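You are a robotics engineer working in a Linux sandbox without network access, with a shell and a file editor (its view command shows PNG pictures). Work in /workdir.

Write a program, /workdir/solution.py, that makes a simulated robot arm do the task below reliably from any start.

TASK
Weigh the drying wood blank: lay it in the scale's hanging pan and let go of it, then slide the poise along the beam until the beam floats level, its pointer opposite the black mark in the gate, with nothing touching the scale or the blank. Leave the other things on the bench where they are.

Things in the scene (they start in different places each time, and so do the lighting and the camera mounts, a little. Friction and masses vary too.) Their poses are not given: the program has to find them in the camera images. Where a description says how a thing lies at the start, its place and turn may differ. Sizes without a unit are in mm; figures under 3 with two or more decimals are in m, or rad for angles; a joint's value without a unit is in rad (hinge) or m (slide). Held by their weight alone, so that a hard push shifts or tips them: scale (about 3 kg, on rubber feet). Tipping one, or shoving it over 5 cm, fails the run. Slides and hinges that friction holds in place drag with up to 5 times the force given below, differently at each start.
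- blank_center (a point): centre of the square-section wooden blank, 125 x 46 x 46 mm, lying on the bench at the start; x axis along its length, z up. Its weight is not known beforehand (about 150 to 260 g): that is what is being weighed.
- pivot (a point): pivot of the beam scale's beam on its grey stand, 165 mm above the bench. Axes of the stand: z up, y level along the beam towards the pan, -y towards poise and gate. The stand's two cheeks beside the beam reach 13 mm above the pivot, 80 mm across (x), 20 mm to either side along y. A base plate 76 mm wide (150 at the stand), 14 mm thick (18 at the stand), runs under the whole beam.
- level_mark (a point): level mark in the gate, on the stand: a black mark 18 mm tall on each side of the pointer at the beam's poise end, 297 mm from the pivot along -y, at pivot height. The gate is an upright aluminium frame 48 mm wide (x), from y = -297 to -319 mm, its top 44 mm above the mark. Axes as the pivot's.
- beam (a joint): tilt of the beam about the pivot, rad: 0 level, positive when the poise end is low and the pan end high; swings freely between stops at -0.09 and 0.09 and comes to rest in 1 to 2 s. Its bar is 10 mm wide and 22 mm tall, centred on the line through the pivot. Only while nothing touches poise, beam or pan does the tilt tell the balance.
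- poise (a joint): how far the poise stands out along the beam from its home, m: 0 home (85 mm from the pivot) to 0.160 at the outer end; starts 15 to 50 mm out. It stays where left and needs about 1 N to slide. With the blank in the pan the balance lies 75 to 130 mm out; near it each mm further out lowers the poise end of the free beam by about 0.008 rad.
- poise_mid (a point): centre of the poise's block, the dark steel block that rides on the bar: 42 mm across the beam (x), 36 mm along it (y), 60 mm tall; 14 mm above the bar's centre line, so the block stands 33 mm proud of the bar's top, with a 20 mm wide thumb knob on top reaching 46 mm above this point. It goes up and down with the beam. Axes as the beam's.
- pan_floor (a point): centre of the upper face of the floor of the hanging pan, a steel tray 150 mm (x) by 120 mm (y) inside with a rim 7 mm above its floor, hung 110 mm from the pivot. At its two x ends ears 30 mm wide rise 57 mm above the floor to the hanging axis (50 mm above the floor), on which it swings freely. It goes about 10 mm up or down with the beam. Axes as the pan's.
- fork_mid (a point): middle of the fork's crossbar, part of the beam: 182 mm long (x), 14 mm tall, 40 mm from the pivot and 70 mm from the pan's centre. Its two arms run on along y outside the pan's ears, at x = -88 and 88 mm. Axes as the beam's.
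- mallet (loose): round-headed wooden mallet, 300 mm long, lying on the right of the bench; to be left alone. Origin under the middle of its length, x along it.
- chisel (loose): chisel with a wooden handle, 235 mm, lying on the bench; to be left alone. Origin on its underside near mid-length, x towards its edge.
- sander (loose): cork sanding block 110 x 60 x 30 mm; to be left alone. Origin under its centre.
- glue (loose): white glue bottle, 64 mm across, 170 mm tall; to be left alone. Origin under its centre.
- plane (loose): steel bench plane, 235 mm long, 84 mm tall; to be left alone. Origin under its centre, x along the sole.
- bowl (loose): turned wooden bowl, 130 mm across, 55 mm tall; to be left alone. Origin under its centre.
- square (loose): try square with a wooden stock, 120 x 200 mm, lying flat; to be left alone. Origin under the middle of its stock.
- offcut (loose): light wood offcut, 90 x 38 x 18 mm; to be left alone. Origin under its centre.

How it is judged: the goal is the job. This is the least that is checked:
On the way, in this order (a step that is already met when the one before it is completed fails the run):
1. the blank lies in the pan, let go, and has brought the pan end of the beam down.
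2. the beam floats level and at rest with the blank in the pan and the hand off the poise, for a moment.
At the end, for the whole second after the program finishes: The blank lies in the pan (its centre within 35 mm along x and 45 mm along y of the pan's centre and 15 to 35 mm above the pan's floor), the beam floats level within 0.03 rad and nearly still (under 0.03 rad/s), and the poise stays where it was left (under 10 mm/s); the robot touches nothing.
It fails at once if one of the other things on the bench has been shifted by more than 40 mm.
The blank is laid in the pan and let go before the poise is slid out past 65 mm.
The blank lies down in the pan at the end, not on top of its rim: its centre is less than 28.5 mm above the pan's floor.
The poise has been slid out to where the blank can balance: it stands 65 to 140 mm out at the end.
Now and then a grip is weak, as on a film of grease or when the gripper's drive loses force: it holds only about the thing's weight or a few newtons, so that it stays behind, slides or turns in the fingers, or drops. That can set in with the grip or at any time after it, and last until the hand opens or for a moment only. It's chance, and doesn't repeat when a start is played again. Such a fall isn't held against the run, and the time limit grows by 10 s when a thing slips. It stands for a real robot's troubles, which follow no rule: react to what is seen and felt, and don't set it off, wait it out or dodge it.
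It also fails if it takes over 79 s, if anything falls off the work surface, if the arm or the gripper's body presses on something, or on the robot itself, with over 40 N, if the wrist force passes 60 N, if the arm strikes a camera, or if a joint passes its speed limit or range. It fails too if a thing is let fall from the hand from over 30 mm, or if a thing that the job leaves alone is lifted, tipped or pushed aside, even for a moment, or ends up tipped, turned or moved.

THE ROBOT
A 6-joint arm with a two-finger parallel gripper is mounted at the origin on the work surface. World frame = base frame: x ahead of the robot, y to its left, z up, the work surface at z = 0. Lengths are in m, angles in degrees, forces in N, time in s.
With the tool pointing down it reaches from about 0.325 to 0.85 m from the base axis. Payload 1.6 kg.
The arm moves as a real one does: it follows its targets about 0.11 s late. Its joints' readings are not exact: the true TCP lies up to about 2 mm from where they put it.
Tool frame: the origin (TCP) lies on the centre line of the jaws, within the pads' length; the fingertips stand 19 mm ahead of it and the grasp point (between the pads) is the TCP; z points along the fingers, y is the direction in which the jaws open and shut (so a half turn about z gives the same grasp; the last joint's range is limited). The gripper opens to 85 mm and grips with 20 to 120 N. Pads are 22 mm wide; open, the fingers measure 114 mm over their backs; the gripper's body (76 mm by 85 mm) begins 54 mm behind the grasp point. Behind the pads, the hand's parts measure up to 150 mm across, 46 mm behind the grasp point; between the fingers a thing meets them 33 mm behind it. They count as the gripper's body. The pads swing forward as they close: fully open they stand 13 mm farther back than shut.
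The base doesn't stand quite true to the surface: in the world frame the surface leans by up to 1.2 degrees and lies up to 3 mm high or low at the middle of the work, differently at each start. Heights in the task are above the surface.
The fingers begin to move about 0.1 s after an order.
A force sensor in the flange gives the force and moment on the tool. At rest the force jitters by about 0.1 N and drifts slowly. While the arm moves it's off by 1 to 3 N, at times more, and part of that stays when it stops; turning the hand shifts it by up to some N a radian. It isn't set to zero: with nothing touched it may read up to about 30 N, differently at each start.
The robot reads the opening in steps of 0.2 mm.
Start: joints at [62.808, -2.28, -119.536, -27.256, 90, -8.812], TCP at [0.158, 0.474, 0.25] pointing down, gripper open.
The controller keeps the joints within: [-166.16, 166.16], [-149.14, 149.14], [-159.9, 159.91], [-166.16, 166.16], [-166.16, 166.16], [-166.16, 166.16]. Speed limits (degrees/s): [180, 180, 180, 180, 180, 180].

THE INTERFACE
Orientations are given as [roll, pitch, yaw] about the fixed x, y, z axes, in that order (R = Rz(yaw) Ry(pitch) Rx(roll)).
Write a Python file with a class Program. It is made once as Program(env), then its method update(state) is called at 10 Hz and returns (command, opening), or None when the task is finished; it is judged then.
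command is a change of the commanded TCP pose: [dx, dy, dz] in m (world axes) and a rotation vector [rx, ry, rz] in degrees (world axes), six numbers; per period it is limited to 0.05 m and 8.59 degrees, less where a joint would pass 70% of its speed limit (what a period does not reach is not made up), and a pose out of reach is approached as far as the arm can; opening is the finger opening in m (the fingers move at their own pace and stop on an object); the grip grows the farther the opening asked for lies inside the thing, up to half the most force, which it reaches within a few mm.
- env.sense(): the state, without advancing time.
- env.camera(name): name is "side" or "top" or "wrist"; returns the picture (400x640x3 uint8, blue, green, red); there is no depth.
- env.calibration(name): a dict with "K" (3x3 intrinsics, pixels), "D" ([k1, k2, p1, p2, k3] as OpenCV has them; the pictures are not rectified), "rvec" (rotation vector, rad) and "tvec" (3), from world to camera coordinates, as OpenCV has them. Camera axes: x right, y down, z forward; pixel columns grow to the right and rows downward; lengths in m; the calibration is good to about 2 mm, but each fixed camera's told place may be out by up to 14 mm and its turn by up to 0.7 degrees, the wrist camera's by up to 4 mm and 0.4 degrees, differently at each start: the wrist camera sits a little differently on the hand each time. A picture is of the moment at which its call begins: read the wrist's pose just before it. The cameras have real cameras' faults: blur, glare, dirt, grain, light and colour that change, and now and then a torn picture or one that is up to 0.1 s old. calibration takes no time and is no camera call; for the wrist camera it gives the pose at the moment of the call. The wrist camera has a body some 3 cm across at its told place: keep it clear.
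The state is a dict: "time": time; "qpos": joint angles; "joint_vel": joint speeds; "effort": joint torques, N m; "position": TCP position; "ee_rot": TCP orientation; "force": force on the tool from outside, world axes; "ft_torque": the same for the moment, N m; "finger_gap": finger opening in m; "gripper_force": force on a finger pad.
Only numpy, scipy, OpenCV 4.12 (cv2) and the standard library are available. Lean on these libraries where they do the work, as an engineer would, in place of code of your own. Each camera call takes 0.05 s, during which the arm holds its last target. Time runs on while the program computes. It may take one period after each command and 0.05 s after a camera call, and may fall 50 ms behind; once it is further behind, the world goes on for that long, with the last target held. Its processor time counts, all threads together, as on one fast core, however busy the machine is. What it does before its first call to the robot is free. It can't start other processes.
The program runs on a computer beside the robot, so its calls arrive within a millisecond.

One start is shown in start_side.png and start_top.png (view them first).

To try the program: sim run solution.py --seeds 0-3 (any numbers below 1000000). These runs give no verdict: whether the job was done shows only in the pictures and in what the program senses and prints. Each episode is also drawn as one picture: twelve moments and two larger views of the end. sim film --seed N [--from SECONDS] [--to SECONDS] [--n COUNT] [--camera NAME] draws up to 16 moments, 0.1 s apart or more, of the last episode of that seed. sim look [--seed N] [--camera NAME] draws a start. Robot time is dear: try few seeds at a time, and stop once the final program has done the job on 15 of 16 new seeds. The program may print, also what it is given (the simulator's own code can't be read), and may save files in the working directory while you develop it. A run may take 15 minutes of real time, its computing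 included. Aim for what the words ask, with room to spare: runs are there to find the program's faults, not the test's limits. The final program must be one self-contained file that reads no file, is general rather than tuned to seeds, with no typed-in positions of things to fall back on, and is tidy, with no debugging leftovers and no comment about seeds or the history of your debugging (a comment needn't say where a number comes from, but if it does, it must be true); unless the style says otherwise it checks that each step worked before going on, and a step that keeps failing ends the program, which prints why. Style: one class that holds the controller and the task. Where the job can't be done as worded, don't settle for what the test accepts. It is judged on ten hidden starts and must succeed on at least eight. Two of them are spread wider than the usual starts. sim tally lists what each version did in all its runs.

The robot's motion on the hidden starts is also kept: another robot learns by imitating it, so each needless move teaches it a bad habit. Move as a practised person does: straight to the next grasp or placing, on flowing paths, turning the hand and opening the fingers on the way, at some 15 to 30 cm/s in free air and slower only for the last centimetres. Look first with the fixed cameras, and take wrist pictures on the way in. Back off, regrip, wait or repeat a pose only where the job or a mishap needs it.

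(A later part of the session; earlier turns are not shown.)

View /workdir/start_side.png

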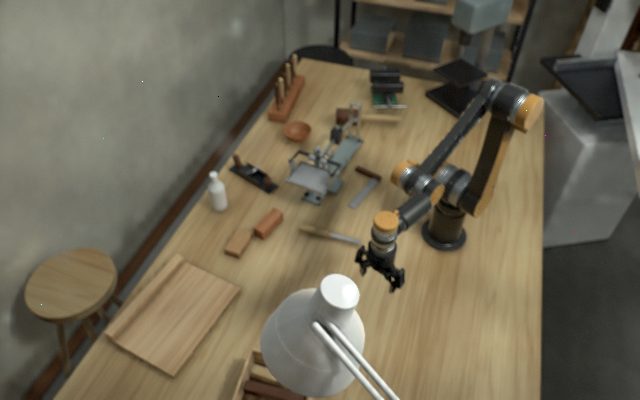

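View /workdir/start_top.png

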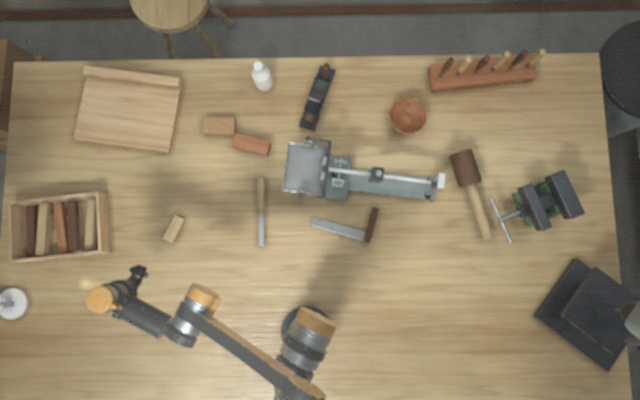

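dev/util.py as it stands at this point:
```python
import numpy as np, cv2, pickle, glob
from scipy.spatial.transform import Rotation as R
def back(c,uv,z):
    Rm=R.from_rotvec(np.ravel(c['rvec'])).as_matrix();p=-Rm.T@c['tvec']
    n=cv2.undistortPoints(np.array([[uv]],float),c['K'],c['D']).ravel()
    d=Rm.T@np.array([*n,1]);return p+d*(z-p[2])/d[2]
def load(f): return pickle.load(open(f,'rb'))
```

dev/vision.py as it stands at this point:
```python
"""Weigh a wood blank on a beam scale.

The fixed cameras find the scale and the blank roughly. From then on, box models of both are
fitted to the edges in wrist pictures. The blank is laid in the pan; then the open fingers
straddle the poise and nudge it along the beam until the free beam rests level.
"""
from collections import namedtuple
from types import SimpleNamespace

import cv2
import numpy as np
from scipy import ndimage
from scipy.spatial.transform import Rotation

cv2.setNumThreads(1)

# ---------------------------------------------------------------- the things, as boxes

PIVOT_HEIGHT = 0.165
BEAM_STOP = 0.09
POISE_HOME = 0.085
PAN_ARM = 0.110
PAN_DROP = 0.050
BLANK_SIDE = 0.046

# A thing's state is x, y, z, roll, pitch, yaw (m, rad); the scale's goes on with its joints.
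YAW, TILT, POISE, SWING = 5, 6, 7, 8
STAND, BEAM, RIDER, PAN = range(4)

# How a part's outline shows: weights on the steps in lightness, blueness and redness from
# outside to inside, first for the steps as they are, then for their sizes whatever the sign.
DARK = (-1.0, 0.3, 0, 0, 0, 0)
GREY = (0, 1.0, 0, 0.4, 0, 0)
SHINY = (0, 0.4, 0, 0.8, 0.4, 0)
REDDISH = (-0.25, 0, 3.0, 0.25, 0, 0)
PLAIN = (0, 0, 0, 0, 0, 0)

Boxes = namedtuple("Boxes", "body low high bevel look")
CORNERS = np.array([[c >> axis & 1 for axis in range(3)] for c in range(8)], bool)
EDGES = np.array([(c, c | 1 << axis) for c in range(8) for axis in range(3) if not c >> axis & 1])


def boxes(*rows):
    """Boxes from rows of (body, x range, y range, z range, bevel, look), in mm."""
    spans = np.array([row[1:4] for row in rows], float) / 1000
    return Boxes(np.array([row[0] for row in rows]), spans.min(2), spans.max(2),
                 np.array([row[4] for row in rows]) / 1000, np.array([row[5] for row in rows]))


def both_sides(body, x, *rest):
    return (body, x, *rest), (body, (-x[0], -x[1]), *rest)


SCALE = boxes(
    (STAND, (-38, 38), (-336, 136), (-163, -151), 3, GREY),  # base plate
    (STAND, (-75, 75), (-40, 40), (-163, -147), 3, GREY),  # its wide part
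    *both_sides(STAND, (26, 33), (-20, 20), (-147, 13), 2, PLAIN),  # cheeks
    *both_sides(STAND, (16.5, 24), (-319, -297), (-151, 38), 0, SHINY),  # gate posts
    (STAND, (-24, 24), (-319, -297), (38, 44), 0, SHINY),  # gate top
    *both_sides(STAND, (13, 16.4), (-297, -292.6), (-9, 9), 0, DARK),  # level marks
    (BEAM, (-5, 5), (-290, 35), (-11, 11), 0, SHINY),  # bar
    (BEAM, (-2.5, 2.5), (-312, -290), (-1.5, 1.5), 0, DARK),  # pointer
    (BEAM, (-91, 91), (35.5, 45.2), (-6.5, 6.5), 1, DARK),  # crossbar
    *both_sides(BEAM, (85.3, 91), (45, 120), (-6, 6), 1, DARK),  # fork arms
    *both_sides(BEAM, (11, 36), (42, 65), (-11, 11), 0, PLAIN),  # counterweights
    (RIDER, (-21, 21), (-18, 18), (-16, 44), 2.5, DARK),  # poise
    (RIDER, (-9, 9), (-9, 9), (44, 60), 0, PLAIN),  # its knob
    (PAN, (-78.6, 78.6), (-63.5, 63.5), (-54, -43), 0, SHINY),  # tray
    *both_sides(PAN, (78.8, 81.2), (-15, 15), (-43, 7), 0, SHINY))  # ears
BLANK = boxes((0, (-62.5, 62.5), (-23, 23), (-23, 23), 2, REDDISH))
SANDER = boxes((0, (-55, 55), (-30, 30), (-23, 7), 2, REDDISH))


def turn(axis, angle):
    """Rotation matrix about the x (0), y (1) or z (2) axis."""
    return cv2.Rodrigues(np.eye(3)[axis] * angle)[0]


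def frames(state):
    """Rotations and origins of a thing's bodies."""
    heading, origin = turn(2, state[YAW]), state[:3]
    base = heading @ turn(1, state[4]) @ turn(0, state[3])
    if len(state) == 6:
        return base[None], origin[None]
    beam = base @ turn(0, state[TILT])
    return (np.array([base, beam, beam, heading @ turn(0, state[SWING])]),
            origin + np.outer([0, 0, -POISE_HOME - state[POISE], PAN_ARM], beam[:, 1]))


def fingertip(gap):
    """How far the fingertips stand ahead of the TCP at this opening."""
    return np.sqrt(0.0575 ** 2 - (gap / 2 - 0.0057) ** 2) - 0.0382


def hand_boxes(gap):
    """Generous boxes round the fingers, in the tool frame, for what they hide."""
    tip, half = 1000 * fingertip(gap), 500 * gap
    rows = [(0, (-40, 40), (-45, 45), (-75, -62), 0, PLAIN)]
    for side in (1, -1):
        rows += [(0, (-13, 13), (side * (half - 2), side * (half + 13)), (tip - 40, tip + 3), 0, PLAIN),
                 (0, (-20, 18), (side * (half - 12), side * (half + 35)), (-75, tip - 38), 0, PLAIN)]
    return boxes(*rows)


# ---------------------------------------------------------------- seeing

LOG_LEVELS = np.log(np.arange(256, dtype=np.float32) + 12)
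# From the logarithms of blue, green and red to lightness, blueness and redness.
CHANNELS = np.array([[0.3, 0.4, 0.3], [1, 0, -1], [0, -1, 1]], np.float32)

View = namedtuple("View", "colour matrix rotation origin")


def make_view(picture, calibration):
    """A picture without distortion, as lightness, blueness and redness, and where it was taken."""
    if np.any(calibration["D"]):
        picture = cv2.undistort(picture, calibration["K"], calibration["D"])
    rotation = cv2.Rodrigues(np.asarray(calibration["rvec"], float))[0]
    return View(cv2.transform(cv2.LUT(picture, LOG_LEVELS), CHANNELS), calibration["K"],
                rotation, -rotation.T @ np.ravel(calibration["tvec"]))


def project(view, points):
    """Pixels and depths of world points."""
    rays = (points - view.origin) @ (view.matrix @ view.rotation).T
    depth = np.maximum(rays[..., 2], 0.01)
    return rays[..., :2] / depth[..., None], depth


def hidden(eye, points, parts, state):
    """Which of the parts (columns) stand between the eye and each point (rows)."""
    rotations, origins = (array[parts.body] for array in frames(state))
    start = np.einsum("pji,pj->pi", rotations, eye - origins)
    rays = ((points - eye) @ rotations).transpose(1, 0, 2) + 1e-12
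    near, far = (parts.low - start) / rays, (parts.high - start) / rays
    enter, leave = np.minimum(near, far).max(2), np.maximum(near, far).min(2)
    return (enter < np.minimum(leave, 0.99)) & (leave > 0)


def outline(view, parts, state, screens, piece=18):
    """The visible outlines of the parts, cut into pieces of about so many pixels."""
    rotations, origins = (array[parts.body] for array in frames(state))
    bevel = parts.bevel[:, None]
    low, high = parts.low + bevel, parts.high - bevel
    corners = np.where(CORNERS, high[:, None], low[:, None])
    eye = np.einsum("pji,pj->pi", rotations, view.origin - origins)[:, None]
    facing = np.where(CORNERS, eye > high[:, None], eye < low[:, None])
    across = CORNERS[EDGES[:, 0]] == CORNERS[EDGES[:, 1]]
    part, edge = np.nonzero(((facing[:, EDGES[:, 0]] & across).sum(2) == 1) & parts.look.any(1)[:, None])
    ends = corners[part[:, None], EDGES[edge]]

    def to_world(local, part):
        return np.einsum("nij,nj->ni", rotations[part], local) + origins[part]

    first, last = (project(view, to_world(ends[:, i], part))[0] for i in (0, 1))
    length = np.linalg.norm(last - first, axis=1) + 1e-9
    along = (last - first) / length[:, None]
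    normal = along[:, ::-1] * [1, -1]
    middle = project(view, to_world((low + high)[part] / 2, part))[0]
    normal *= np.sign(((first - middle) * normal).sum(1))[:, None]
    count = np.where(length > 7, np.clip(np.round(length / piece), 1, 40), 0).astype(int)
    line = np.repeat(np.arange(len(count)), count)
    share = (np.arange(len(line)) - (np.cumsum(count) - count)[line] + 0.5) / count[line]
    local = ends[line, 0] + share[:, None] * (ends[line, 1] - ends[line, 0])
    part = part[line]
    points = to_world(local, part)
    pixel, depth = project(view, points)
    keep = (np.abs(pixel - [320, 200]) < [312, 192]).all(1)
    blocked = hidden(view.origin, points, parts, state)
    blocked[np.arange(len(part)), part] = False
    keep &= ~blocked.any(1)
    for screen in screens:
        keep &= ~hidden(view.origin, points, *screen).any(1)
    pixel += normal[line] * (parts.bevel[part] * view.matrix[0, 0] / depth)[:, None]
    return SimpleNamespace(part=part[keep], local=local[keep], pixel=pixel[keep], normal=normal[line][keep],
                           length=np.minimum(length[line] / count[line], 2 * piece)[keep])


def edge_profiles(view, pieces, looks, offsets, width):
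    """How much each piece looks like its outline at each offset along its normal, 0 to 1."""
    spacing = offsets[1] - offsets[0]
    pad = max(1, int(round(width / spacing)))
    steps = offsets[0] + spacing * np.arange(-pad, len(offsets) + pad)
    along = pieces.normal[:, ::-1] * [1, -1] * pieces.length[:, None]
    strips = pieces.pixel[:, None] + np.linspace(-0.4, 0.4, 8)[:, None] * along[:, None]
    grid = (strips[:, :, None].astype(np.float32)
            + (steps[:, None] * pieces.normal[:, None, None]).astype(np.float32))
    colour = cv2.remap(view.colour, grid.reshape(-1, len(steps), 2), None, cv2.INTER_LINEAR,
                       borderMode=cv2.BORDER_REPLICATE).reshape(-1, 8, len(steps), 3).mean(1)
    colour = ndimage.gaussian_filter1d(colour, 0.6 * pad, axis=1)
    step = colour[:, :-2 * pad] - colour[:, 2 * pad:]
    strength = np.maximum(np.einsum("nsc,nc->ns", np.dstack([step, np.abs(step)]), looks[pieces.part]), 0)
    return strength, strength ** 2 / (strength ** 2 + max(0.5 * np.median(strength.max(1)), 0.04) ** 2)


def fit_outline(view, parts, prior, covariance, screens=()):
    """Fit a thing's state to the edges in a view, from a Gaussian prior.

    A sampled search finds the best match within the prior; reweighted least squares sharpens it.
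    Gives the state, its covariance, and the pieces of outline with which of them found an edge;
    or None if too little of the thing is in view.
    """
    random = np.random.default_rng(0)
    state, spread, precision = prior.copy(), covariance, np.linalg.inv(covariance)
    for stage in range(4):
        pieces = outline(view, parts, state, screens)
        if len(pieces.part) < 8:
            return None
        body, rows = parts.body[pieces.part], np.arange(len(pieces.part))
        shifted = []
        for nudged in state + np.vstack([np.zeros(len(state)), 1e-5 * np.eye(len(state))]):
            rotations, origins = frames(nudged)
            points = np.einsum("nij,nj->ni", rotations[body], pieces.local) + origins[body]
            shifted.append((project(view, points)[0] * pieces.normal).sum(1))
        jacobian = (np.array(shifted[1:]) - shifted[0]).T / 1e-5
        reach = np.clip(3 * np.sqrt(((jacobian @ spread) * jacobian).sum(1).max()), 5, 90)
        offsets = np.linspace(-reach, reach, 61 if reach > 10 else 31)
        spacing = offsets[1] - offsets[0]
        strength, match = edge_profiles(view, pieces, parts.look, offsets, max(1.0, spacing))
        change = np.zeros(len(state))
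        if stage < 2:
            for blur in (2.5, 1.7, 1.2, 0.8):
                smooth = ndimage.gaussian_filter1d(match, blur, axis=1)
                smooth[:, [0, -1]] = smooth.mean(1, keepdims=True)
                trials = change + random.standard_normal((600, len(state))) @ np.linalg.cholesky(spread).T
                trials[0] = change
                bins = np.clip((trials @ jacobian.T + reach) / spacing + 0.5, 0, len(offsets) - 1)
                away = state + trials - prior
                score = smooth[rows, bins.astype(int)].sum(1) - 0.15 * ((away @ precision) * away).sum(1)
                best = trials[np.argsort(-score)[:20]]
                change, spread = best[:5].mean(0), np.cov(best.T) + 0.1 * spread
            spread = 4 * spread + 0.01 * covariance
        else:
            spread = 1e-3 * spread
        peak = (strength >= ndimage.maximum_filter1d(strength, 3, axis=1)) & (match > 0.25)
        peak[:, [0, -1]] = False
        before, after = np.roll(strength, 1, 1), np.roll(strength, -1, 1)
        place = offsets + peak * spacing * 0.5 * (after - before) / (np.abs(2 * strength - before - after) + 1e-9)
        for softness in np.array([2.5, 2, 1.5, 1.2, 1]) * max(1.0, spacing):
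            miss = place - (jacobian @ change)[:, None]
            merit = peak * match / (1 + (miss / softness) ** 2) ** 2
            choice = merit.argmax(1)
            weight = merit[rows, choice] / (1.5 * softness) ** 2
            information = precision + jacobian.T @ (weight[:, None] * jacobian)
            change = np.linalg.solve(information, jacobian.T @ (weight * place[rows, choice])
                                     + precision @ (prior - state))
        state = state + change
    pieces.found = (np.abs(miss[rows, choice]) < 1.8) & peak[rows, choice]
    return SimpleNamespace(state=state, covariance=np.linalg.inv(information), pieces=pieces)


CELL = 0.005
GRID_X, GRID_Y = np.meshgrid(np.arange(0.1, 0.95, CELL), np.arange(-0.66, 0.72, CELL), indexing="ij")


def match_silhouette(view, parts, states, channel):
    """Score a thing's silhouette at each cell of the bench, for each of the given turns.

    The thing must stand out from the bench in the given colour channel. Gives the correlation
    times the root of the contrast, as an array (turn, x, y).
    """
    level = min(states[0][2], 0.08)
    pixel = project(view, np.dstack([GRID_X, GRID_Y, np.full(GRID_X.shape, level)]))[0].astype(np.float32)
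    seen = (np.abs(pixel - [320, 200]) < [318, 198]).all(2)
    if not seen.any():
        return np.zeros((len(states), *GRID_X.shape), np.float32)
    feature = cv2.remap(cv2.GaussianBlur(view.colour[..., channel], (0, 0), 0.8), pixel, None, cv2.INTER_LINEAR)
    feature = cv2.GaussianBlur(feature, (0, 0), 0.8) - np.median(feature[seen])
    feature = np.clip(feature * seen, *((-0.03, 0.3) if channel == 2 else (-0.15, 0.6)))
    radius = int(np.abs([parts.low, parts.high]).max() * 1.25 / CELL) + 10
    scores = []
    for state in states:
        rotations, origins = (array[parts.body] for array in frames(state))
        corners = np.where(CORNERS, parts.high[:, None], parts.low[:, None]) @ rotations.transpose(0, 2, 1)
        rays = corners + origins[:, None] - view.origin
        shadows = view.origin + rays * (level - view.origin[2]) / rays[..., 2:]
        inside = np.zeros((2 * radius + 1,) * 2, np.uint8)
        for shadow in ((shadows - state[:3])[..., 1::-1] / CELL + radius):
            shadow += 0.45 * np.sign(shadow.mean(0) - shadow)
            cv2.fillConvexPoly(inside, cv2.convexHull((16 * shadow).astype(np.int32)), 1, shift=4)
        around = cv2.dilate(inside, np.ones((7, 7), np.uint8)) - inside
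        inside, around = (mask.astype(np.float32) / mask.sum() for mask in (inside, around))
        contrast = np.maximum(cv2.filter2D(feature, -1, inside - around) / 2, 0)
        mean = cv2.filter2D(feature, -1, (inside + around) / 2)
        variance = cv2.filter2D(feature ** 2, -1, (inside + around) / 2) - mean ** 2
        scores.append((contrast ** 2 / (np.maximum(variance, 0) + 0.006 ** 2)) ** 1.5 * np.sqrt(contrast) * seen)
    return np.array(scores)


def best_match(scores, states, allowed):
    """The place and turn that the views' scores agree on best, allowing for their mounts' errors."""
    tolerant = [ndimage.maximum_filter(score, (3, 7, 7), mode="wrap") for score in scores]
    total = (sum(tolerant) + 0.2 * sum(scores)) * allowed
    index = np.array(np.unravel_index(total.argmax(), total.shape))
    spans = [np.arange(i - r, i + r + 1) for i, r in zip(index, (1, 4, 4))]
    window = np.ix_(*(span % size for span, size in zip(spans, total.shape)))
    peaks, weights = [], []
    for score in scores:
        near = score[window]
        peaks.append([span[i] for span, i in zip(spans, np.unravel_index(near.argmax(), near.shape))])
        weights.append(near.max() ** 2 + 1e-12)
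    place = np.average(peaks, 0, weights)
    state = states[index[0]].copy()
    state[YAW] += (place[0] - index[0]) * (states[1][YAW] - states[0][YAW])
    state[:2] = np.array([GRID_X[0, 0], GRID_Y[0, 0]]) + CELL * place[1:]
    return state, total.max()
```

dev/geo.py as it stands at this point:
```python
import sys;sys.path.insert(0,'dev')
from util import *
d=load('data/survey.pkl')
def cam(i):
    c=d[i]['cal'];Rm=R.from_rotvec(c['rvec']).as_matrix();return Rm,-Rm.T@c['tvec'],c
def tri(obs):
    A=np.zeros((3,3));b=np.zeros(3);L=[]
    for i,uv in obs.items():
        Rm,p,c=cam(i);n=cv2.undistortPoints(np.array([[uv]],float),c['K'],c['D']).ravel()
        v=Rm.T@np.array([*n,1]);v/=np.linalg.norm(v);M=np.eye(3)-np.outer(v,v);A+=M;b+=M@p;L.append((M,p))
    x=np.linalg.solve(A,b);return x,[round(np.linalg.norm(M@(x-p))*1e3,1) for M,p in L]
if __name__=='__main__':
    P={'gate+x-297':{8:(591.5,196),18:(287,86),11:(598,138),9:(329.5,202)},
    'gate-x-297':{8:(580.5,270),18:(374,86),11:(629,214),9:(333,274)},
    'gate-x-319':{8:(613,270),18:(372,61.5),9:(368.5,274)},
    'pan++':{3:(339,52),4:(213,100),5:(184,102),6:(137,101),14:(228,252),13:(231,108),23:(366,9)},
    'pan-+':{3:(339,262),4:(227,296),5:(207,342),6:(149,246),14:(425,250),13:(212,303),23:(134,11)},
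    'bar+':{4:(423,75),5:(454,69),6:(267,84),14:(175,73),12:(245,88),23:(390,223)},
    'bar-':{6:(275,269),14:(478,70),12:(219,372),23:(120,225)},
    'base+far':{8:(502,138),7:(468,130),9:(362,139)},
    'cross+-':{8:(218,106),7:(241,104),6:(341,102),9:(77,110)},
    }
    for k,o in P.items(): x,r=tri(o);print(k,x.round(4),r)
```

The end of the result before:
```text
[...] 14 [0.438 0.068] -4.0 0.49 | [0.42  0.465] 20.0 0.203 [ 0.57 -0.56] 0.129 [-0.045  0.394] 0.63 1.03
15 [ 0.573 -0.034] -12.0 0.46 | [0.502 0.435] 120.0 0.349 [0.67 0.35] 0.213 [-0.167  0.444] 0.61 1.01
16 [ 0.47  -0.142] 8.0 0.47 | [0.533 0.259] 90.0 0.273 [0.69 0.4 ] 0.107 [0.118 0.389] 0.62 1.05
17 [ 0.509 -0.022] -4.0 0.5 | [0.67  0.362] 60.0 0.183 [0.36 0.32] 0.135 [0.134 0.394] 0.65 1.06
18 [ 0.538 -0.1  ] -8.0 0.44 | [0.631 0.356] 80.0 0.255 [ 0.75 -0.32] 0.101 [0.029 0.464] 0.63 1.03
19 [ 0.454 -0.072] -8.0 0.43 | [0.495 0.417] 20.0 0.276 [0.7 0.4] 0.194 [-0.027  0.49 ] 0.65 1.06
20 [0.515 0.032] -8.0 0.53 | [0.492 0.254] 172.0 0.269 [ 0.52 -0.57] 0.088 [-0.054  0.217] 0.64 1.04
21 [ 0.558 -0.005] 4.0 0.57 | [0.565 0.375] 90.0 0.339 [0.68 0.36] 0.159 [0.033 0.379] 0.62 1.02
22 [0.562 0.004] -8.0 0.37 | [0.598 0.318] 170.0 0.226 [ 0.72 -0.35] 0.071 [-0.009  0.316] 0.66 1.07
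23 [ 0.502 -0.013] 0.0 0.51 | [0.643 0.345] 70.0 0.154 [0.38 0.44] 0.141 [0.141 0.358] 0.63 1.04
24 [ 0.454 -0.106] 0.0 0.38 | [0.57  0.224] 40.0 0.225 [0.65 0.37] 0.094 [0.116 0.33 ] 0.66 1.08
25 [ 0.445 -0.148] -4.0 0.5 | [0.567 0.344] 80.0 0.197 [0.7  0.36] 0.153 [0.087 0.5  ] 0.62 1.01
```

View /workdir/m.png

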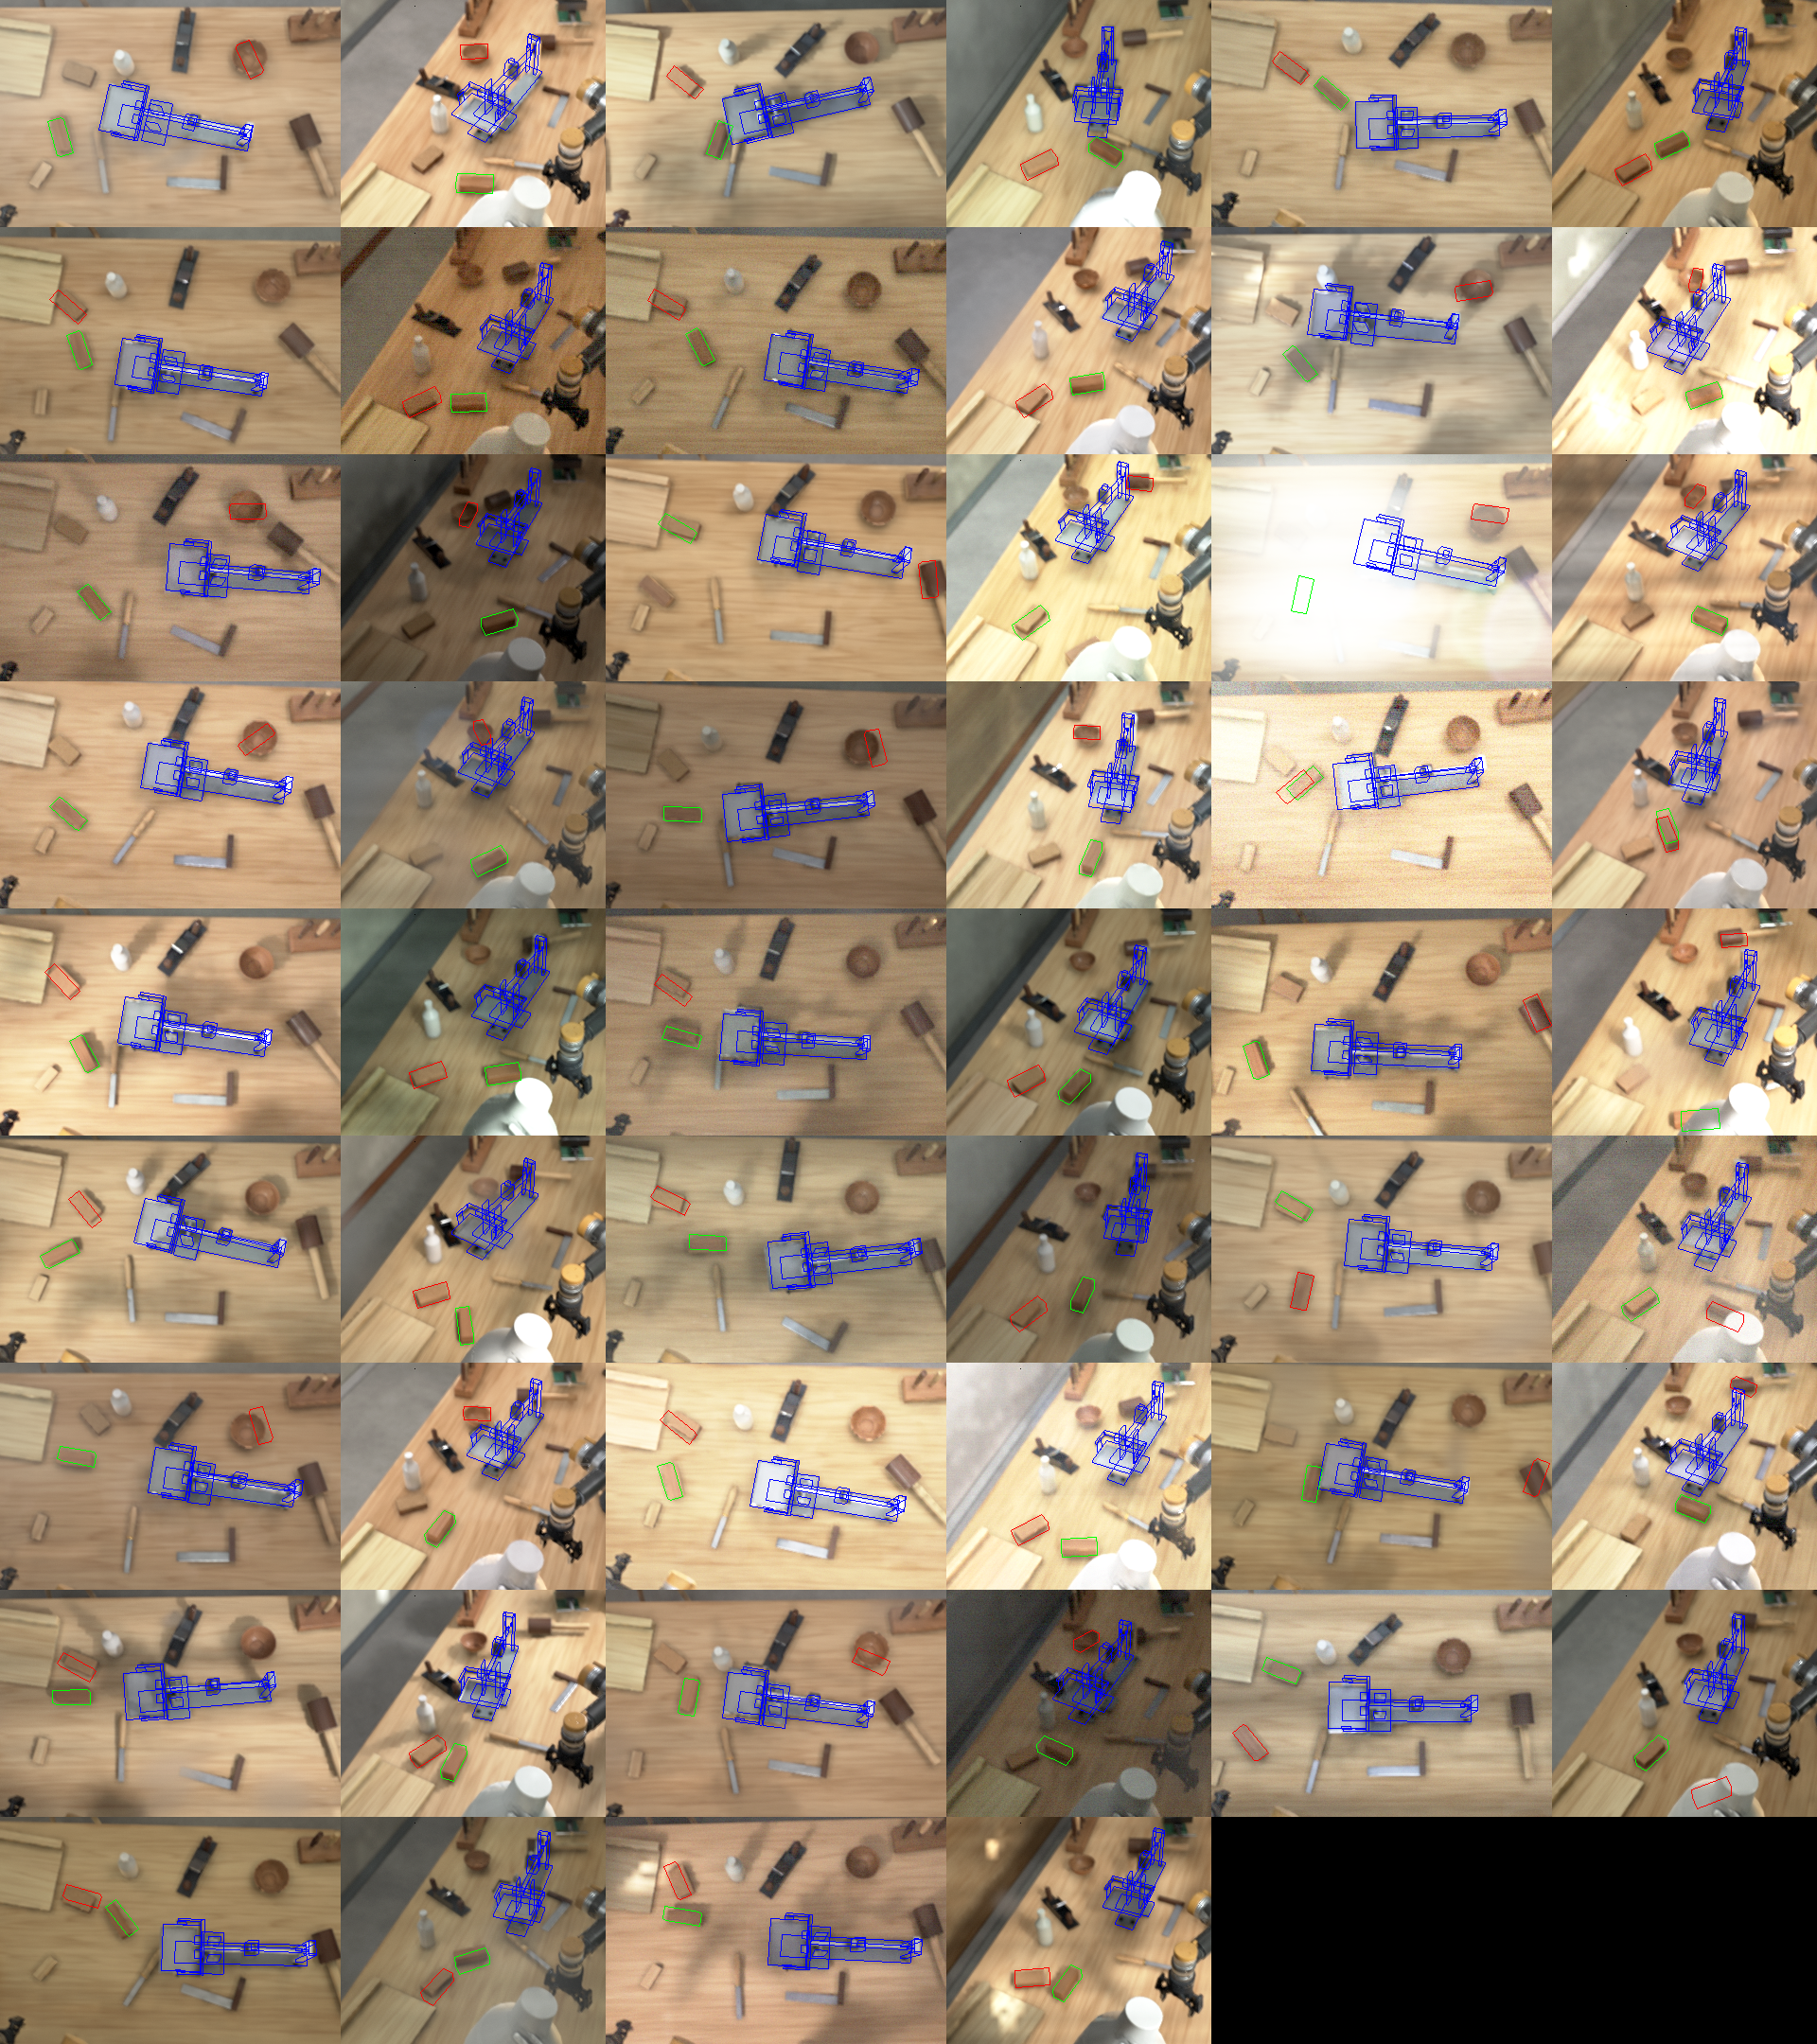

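```bash
cd /workdir; python3 - <<'E'
s=open('dev/vision.py').read()
a=s.index('CELL = 0.005')
s=s[:a]+'''def bench_grid(cell):
    """Places on the bench round the arm's reach, as an array (x, y, 2)."""
    return np.dstack(np.meshgrid(np.arange(0.1, 0.92, cell), np.arange(-0.64, 0.7, cell), indexing="ij"))


def match_silhouette(view, parts, states, grid, channel):
    """Score a thing's silhouette at each place of the grid, for each of the given turns.

    The thing must stand out from the bench in the given colour channel. Gives the cube of the
    correlation times the root of the contrast, as an array (turn, x, y).
    """
    cell, level = grid[1, 0, 0] - grid[0, 0, 0], min(states[0][2], 0.08)
    pixel = project(view, np.dstack([grid, np.full(grid.shape[:2], level)]))[0].astype(np.float32)
    seen = (np.abs(pixel - [320, 200]) < [318, 198]).all(2)
    if not seen.any():
        return np.zeros((len(states), *seen.shape), np.float32)
    grain = 0.5 * cell * view.matrix[0, 0] / view.origin[2]
    feature = cv2.remap(cv2.GaussianBlur(view.colour[..., channel], (0, 0), grain), pixel, None, cv2.INTER_LINEAR)
    feature = cv2.GaussianBlur(feature, (0, 0), 0.6) - np.median(feature[seen])
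    feature = np.clip(feature * seen, *CONTRAST_RANGE[channel])
    scores = []
    for state in states:
        rays = corners_of(parts, state) - view.origin
        shadows = (view.origin + rays * (level - view.origin[2]) / rays[..., 2:] - state[:3])[..., 1::-1] / cell
        radius = int(np.abs(shadows).max()) + 5
        inside = np.zeros((2 * radius + 1,) * 2, np.uint8)
        for shadow in shadows + radius:
            shadow += 0.45 * np.sign(shadow.mean(0) - shadow)
            cv2.fillConvexPoly(inside, cv2.convexHull((16 * shadow).astype(np.int32)), 1, shift=4)
        around = cv2.dilate(inside, np.ones((5, 5), np.uint8)) - inside
        inside, around = (mask.astype(np.float32) / (2 * mask.sum()) for mask in (inside, around))
        contrast = np.maximum(cv2.filter2D(feature, -1, inside - around), 0)
        mean, square = (cv2.filter2D(image, -1, inside + around) for image in (feature, feature ** 2))
        correlation = contrast / np.sqrt(np.maximum(square - mean ** 2, 0) + 0.006 ** 2)
        scores.append(correlation ** 3 * np.sqrt(contrast) * seen)
    return np.array(scores, np.float32)


def best_match(scores, states, grid, allowed):
    """The place and turn that the views' scores agree on best, allowing for their mounts' errors."""
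    cell = grid[1, 0, 0] - grid[0, 0, 0]
    slack = np.array([1, round(0.018 / cell), round(0.018 / cell)])
    total = sum(ndimage.maximum_filter(score, 2 * slack + 1, mode="wrap") + 0.2 * score for score in scores)
    index = np.array(np.unravel_index((total * allowed).argmax(), total.shape))
    spans = [np.arange(i - r, i + r + 1) for i, r in zip(index, slack)]
    window = np.ix_(*(span % size for span, size in zip(spans, total.shape)))
    peaks, weights = [], []
    for score in scores:
        near = score[window]
        peaks.append([span[i] for span, i in zip(spans, np.unravel_index(near.argmax(), near.shape))])
        weights.append(near.max() ** 2 + 1e-12)
    place = np.average(peaks, 0, weights)
    state = states[index[0]].copy()
    state[YAW] += (place[0] - index[0]) * (states[1][YAW] - states[0][YAW])
    state[:2] = grid[0, 0] + cell * place[1:]
    return state, (total * allowed).max()
'''
s=s.replace('''View = namedtuple''','''BLUENESS, REDNESS = 1, 2
CONTRAST_RANGE = {BLUENESS: (-0.15, 0.6), REDNESS: (-0.03, 0.3)}

View = namedtuple''')
a=s.index('def frames');b=s.index('def fingertip')
s=s[:a]+'''def attitude(state):
    return turn(2, state[YAW]) @ turn(1, state[PITCH]) @ turn(0, state[ROLL])


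def frames(state):
    """Rotations and origins of a thing's bodies."""
    base, origin = attitude(state), state[:3]
    if len(state) == 6:
        return base[None], origin[None]
    beam = base @ turn(0, state[TILT])
    return (np.array([base, beam, beam, base @ turn(0, state[SWING])]),
            origin + np.outer([0, 0, -POISE_HOME - state[POISE], PAN_ARM], beam[:, 1]))


def corners_of(parts, state):
    """World corners of a thing's parts, as an array (part, corner, 3)."""
    rotations, origins = (array[parts.body] for array in frames(state))
    corners = np.where(CORNERS, parts.high[:, None], parts.low[:, None])
    return corners @ rotations.transpose(0, 2, 1) + origins[:, None]


'''+s[b:]
s=s.replace("YAW, TILT, POISE, SWING = 5, 6, 7, 8","ROLL, PITCH, YAW, TILT, POISE, SWING = range(3, 9)")
a=s.index('def hand_boxes');b=s.index('# ---------------------------------------------------------------- seeing')
s=s[:a]+'''def finger_boxes(gap):
    """Generous boxes round the fingers, for what they hide from the wrist camera."""
    tip, half = -1000 * fingertip(gap), 500 * gap
    rows = [(0, (-40, 40), (-45, 45), (62, 75), 0, PLAIN)]
    for side in (1, -1):
        rows += [(0, (-13, 13), (side * (half - 1), side * (half + 13)), (tip - 3, tip + 40), 0, PLAIN),
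                 (0, (-20, 16), (side * (half - 10), side * (half + 35)), (tip + 38, 75), 0, PLAIN)]
    return boxes(*rows)


def pad_boxes(gap):
    """The black faces of the finger pads."""
    tip, half = -1000 * fingertip(gap), 500 * gap
    return boxes(*((0, (-11, 11), (side * half, side * (half + 1.2)), (tip, tip + 37), 0, DARK)
                   for side in (1, -1)))


'''+s[b:]
s=s.replace("SANDER = boxes((0, (-55, 55), (-30, 30), (-23, 7), 2, REDDISH))","SANDER = boxes((0, (-55, 55), (-30, 30), (-23, 7), 2, REDDISH))")
open('dev/vision.py','w').write(s)
E
cat > dev/t_det.py <<'E'
import sys;sys.path.insert(0,'dev')
from util import *
from vision import *
import time
for i,f in enumerate(sorted(glob.glob('data/g0*'))):
    d=load(f);t=time.time()
    pics=[np.median(d[n],0).astype('u1') for n in('top','side')]
    V=[make_view(p,d[n+'_cal']) for p,n in zip(pics,('top','side'))]
    S=[np.array([.55,0,.165,0,0,a,.09,.035,0]) for a in np.radians(np.arange(-48,49,4))]
    G=bench_grid(.01);rad=np.linalg.norm(G,axis=2)
    sc=[match_silhouette(v,SCALE,S,G,1) for v in V];s,q=best_match(sc,S,G,(rad>.3)&(rad<.85));t1=time.time()-t
    B=[np.array([.5,.3,.023,0,0,a]) for a in np.radians(np.arange(0,180,12))]
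    G=bench_grid(.006);rad=np.linalg.norm(G,axis=2);al=(rad>.3)&(rad<.8)
    sc=[match_silhouette(v,BLANK,B,G,2) for v in V];sa=[match_silhouette(v,SANDER,B,G,2).max(0) for v in V]
    out=''
    for k in range(3):
        b,qb=best_match(sc,B,G,al);m=np.linalg.norm(G-b[:2],axis=2);al&=m>.08
        out+=' | %.2f %.2f '%tuple(b[:2])+' '.join('%3.0f/%3.0f'%(1e3*x.max(0)[m<.03].max(),1e3*y[m<.03].max()) for x,y in zip(sc,sa))
    print('%2d'%i,s[[0,1]].round(3),np.degrees(s[5]).round(),round(q,2),out,round(t1,2),round(time.time()-t,2))
E
export OMP_NUM_THREADS=1 OPENBLAS_NUM_THREADS=1; python3 dev/t_det.py
cat > dev/t_fit.py <<'E'
import sys;sys.path.insert(0,'dev')
from util import *
from vision import *
import time
np.set_printoptions(suppress=True,linewidth=200)
d=load('data/survey.pkl');rng=np.random.default_rng(1)
q=np.array([.5168,.0431,.168,0.01,0.004,-.1918,.09,.0433,0]);sig=np.array([.014,.014,.005,.01,.01,.04,.005,.012,.02])
for i in [0,2,3,4,5,6,7,8,9]:
    v=make_view(d[i]['im'],d[i]['cal']);st=d[i]['st'];h=np.r_[st['position'],0,0,np.radians(st['ee_rot'][2])]
    for k in range(4):
        p=q+sig*rng.standard_normal(9);t=time.time()
        r=fit_outline(v,SCALE,p,np.diag(sig**2),[(finger_boxes(.085),h)])
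        print(i,((p-q)[[0,1,5]]*1e3).round(),((r.state-q)*1e3).round(1),len(r.pieces.found),r.pieces.found.mean().round(2),round(time.time()-t,3))
for f in sorted(glob.glob('data/g0*')):
    d=load(f);st=d['state'];Rm=R.from_euler('xyz',st['ee_rot'],degrees=True).as_matrix()*[1,-1,-1];o=''
    for im in d['wrist'][:2]:
        v=make_view(im,d['wrist_cal']);v=v._replace(rotation=v.rotation@Rm,origin=Rm.T@(v.origin-st['position']))
        r=fit_outline(v,pad_boxes(st['finger_gap']),np.zeros(6),np.diag(np.array([.0025,.0025,.0025,1e-4,1e-4,.004])**2))
        o+='%s %d %.2f  '%((r.state[[0,1,2,5]]*1e3).round(1),len(r.pieces.found),r.pieces.found.mean())
    print(o)
E
python3 dev/t_fit.py
```

```text
 0 [0.517 0.053] -12.0 0.42  | 0.47 0.40  90/ 57 112/106 | 0.75 -0.29  32/ 36  48/ 48 | 0.45 -0.47  20/ 24  39/ 66 0.28 0.72
 1 [0.53  0.024] 12.0 0.52  | 0.45 0.23 125/ 81 170/149 | 0.66 0.36  53/ 92  84/111 | 0.75 -0.31  29/ 39  45/ 50 0.26 0.68
 2 [ 0.472 -0.072] 3.0 0.49  | 0.59 0.21  86/ 42 122/ 99 | 0.69 0.36  51/ 89  67/ 82 | 0.76 -0.31  29/ 30  40/ 34 0.27 0.7
 3 [0.422 0.022] -5.0 0.47  | 0.50 0.36  95/ 57  92/ 78 | 0.66 0.40  34/ 43  36/ 45 | 0.74 -0.34  30/ 32  41/ 20 0.27 0.7
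 4 [ 0.462 -0.137] -9.0 0.41  | 0.53 0.28 131/ 84 149/114 | 0.69 0.41  27/ 49  57/ 86 | 0.77 -0.29  38/ 35  42/ 48 0.27 0.7
 5 [0.6   0.062] -7.0 0.38  | 0.45 0.30  24/ 10 148/127 | 0.71 -0.34  32/ 45  68/ 59 | 0.65 0.36  55/ 95  10/  8 0.27 0.67
 6 [ 0.52 -0.17] -4.0 0.48  | 0.42 0.26 119/ 69 125/101 | 0.76 -0.29  35/ 48  67/ 72 | 0.10 0.70  67/ 72   0/  0 0.27 0.68
 7 [ 0.602 -0.098] -8.0 0.41  | 0.68 0.39  20/ 31  79/ 86 | 0.51 -0.52  31/ 62  57/ 73 | 0.44 0.45  70/ 37  15/  8 0.25 0.66
 8 [ 0.566 -0.07 ] -12.0 0.16  | 0.43 0.31   0/  0 126/ 94 | 0.10 0.54  23/ 31  24/ 25 | 0.73 -0.37  10/ 10  43/ 37 0.26 0.66
 9 [ 0.58  -0.078] -8.0 0.42  | 0.44 0.37 104/ 56  61/ 66 | 0.74 -0.31  42/ 44  44/ 80 | 0.09 0.55   3/  2   6/  7 0.26 0.69
10 [ 0.468 -0.014] 8.0 0.49  | 0.46 0.32  93/ 48 101/ 48 | 0.73 -0.37  34/ 40  57/ 59 | 0.49 -0.54  35/114  17/ 25 0.27 0.69
11 [ 0.595 -0.01 ] 5.0 0.37  | 0.61 0.31  49/ 45  70/ 29 | 0.77 -0.28  28/ 28  44/ 48 | 0.55 -0.48  22/ 23  24/ 26 0.27 0.7
12 [ 0.503 -0.003] -7.0 0.51  | 0.43 0.32 123/ 77 145/109 | 0.69 0.41  53/ 65  87/104 | 0.76 -0.31  39/ 51  49/ 53 0.28 0.7
13 [0.473 0.026] -4.0 0.46  | 0.50 0.36  79/ 36 114/ 82 | 0.68 0.40  40/ 39  55/ 67 | 0.72 -0.31  18/ 22  60/ 56 0.27 0.68
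14 [0.436 0.067] -4.0 0.51  | 0.42 0.46 144/115  11/  7 | 0.57 -0.56  74/ 41  56/ 51 | 0.70 0.37  38/ 77  52/ 59 0.26 0.69
15 [ 0.576 -0.03 ] -12.0 0.41  | 0.50 0.43 128/ 79 137/100 | 0.67 0.35  80/109  98/124 | 0.73 -0.33  31/ 37  58/ 63 0.25 0.65
16 [ 0.468 -0.138] 8.0 0.47  | 0.54 0.26 115/ 64 129/ 76 | 0.69 0.40  35/ 81  43/ 71 | 0.71 -0.32  30/ 30  44/ 49 0.26 0.67
17 [ 0.504 -0.024] -4.0 0.46  | 0.67 0.36  77/103  82/ 93 | 0.36 0.32 109/ 60   3/  2 | 0.72 -0.35  34/ 39  39/ 41 0.25 0.65
18 [ 0.543 -0.096] -12.0 0.43  | 0.63 0.35 100/ 52 124/ 89 | 0.75 -0.32  27/ 29  64/ 72 | 0.60 -0.54   3/  1  41/ 51 0.25 0.65
19 [ 0.458 -0.066] -8.0 0.41  | 0.50 0.42  93/ 73 124/105 | 0.70 0.40  54/ 96 102/112 | 0.56 -0.43  54/ 35  40/ 30 0.27 0.67
20 [0.518 0.032] -8.0 0.49  | 0.49 0.26  72/ 35 143/125 | 0.53 -0.57  29/ 51  54/ 46 | 0.65 0.40  17/ 29  51/ 71 0.26 0.66
21 [ 0.557 -0.004] 4.0 0.52  | 0.57 0.37 140/ 84 136/ 93 | 0.68 0.36  61/ 92  80/ 97 | 0.73 -0.29  40/ 47  76/ 80 0.24 0.63
22 [ 0.565 -0.   ] -8.0 0.36  | 0.59 0.32 121/ 77 107/ 88 | 0.71 -0.35  35/ 33  44/ 43 | 0.70 0.39  12/ 18  49/ 63 0.26 0.66
23 [ 0.499 -0.01 ] 0.0 0.51  | 0.64 0.35  49/ 94  70/104 | 0.38 0.45  98/ 56   0/  0 | 0.74 -0.33  30/ 36  74/ 71 0.26 0.68
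24 [ 0.453 -0.105] 0.0 0.43  | 0.57 0.22 134/ 66  65/ 21 | 0.65 0.37  46/ 83  46/ 58 | 0.75 -0.34  36/ 46  34/ 43 0.26 0.67
25 [ 0.447 -0.147] -4.0 0.46  | 0.57 0.34  65/ 40  96/ 79 | 0.70 0.36  55/ 70  77/ 84 | 0.74 -0.32  23/ 29  60/ 57 0.26 0.68
0 [ 5. 12. 18.] [ 2.1 -6.5  5.1 -7.8  5.4  5.  -1.9  7.   6.2] 40 0.72 0.026
0 [  4.   0. -19.] [ 1.8 -7.   3.7 -6.3 -0.2  4.2  3.2  0.5 -6.1] 39 0.74 0.015
0 [-11.  -4.  40.] [  1.3  -9.3   1.2   1.1   9.9   3.8 -13.  -22.7  -4.2] 38 0.74 0.016
0 [ -6.   3. -15.] [ 2.2 -5.8  1.5 21.3 -7.5  6.2 10.3  7.8 13.2] 40 0.68 0.016
2 [ -7. -23. -27.] [ -0.1  -5.7  -1.5   0.  -12.    9.2  -0.7 -11.3   0.4] 38 0.74 0.017
2 [ 1.  0. 13.] [ -0.6  -6.1  -3.8   5.    7.9   5.9  -4.2   8.8 -11.1] 38 0.82 0.017
2 [ 12. -15. -13.] [  2.1  -3.3   3.7  -0.2 -12.1  15.6   0.2   3.3 -17.4] 39 0.74 0.017
2 [-16.   3. -66.] [ -6.2  -6.9  -1.7   2.    7.6 -46.5   1.3  14.7  -5.9] 38 0.71 0.017
3 [-11.  11. -59.] [ 0.5 -2.   0.5  7.7 -1.1  7.8 -0.8 -5.3  8.9] 109 0.91 0.022
3 [  3. -23. -26.] [ 0.5 -2.4 -0.5 11.5  3.1  6.4  0.   5.3 10. ] 110 0.92 0.022
3 [ 12.   4. -90.] [ 0.6 -1.4  1.6 -0.2  5.7  5.1 -1.6  0.4 -4.6] 106 0.86 0.021
3 [ 5. -9. 49.] [  0.8  -1.2   2.   -0.7  -0.5  10.2   0.8 -10.5 -10.6] 106 0.85 0.022
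4 [25. -2. 34.] [-0.3 -1.7  1.8  6.7 -1.6 11.6  0.5  1.4 -6.3] 101 0.83 0.022
4 [  7. -14. -99.] [ -0.5  -1.5   1.1  13.7  -7.5   7.3   3.3  30.6 -15.3] 97 0.82 0.021
4 [-18.   8.  21.] [-0.3 -1.9  1.5  1.7 -2.  11.3 -1.4  3.5  4.9] 102 0.82 0.022
4 [-12.  -4. -44.] [-0.6 -1.6  0.5  4.7 -6.7  7.5  7.5  2.8  1.6] 99 0.86 0.02
5 [  7.  -6. -46.] [ -0.6  -1.9   1.9   9.2  -0.6  10.9   4.2  -7.1 -11.6] 115 0.86 0.024
5 [-13.  -5. -86.] [-0.5 -2.2  2.4 -4.6  0.5 12.5  0.5 10.8 11. ] 117 0.84 0.023
5 [-9.  3.  8.] [-0.5 -2.2  2.2  8.7  4.3 13.2 -3.7 -1.5 -2.7] 115 0.86 0.023
5 [  2.  -0. -23.] [ -0.4  -2.6   2.2 -11.    2.1  13.1  -4.8   7.7  29.4] 117 0.82 0.024
6 [  7.   2. -46.] [ -1.   -1.5   0.8  14.6  -0.1  11.7  -5.4   1.1 -44.6] 162 0.93 0.024
6 [ 2. -6.  2.] [ -1.1  -1.7   2.9   7.5 -11.1  10.5  -7.    2.4  -5.5] 162 0.91 0.024
6 [  8. -15.  15.] [ -0.9  -1.8   3.5  10.8  -6.5  10.6  -3.8  -0.2 -19.3] 161 0.93 0.025
6 [ 26. -14. -10.] [ -1.1  -1.5   1.5   3.6  -3.6  11.7  -3.2   0.4 -35.8] 162 0.94 0.025
7 [-6. -3. 30.] [-2.8 -1.9  2.4  3.3 -3.3 11.2 -1.3 -0.1 -3.5] 170 0.93 0.024
7 [ -7. -18.  14.] [ -2.8  -1.7   2.2  -1.8  -4.4  11.1   2.4   0.1 -28.8] 171 0.92 0.025
7 [  6.   4. -45.] [-2.9 -1.9  2.1  3.4 -4.6 10.8  0.3 -0.2  1.1] 170 0.92 0.025
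7 [-22.  25. -14.] [ -2.7  -1.    0.9 -10.6   1.   12.7   1.5   1.1  -6.3] 172 0.91 0.024
8 [  3. -10.   3.] [ -3.3  -1.7   2.2   1.2  -5.7  11.5   1.7   0.5 -16.8] 168 0.92 0.028
8 [  9. -25.   1.] [ -3.3  -1.7   2.2   2.   -6.2  11.5   0.1   0.5 -17.6] 168 0.91 0.027
8 [ -9.   5. -29.] [ -3.3  -3.1   3.7  13.6  -6.6   9.    2.4  -1.3 -35.6] 168 0.92 0.027
8 [  9.  12. -36.] [ -3.4  -1.3   1.9  -1.5  -0.8  13.1   0.9   1.  -13. ] 168 0.93 0.028
9 [-19.  -3.  31.] [ -6.1  -2.2  -0.1   5.8  -1.9  10.3   0.2  -2.6 -15.7] 91 0.89 0.021
9 [  9.  25. -19.] [-2.3 19.9 -0.7 -3.1 -2.7 10.6 -3.  19.2 -5.8] 78 0.68 0.02
9 [20.  0. 57.] [-5.8 -2.2  0.9  6.1 -1.  11.3 -3.4 -1.6 -7.3] 90 0.91 0.02
9 [ -2. -20.  -3.] [-5.9 -2.3  0.1 -9.8 12.1 15.4 -2.4 -0.9 -7.7] 91 0.82 0.02
[-1.4 -3.2  2.1  0.4] 29 0.79  [-1.4 -3.2  2.1  0.4] 29 0.79  
[-0.8  0.8  1.6 -0. ] 31 0.81  [-0.8  0.8  1.6 -0.1] 31 0.81  
[ 1.  -2.   2.6  0.1] 32 0.88  [ 1.  -2.   2.6  0.1] 32 0.88  
[ 1.3 -1.9 -1.7 -0.1] 31 0.74  [ 1.3 -1.9 -1.7 -0.1] 31 0.77  
[-2.  -2.3  0.2 -0.3] 31 0.87  [-2.  -2.3  0.2 -0.3] 31 0.87  
[ 3.5 -2.8 -0.8 -0.3] 31 0.74  [ 3.6 -2.8 -0.8 -0.4] 31 0.74  
[ 0.7 -3.1  1.4 -0.3] 32 0.62  [ 0.7 -3.1  1.1 -0.2] 31 0.61  
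[ 0.5 -0.7  1.5  0. ] 31 0.71  [ 0.5 -0.7  1.5  0. ] 31 0.71  
[-2.3 -2.9 -0.6 -0.1] 31 0.87  [-2.3 -2.9 -0.6 -0.1] 31 0.87  
[-1.6  0.6 -0.8  0.1] 31 0.84  [-1.6  0.6 -0.8  0.1] 31 0.84  
[ 0.1 -0.4  1.6 -0.6] 31 0.87  [ 0.1 -0.4  1.6 -0.6] 31 0.87  
[ 0.6 -3.4  1.6 -0.1] 32 0.81  [ 0.6 -3.4  1.6 -0.1] 32 0.81  
[ 1.6 -1.8  0.7 -0.4] 31 0.45  [ 1.6 -1.6  3.1  0.1] 32 0.66  
[ 0.6 -3.7  2.2 -0.2] 32 0.78  [ 0.6 -3.7  2.3 -0.2] 32 0.84  
[-1.  -1.1  2.7 -0.2] 29 0.72  [-1.  -1.1  2.7 -0.2] 29 0.72  
[ 1.7  1.8  3.5 -0.1] 31 0.71  [ 1.7  1.8  3.5 -0.1] 31 0.71  
[-0.9 -2.8  1.7 -0. ] 32 0.88  [-0.9 -2.8  1.7  0. ] 32 0.88  
[ 3.2 -1.1  3.2 -0.6] 31 0.84  [ 3.2 -1.1  3.2 -0.6] 31 0.84  
[ 0.   0.3  0.8 -0.5] 31 0.84  [ 0.   0.2  0.8 -0.5] 31 0.84  
[-1.4 -2.3  3.  -0.1] 28 0.79  [-1.4 -2.3  3.  -0.2] 28 0.79  
[ 0.  -2.1  3.7 -0.3] 29 0.90  [ 0.  -2.1  3.7 -0.3] 29 0.90  
[-0.8 -2.3 -0.3  0. ] 31 0.81  [-0.8 -2.3 -0.3  0. ] 31 0.81  
[ 2.  -1.8  1.8 -0.3] 31 0.84  [ 1.9 -1.8  1.8 -0.3] 31 0.84  
[ 0.9 -2.   2.3 -0.1] 32 0.81  [ 0.9 -2.   2.3 -0.1] 32 0.81  
[ 3.6  1.1 -0.3 -0.2] 31 0.84  [ 3.6  1.1 -0.3 -0.2] 31 0.84  
[-1.   0.5  1.6  0.3] 31 0.81  [-1.   0.5  1.6  0.3] 31 0.81
```

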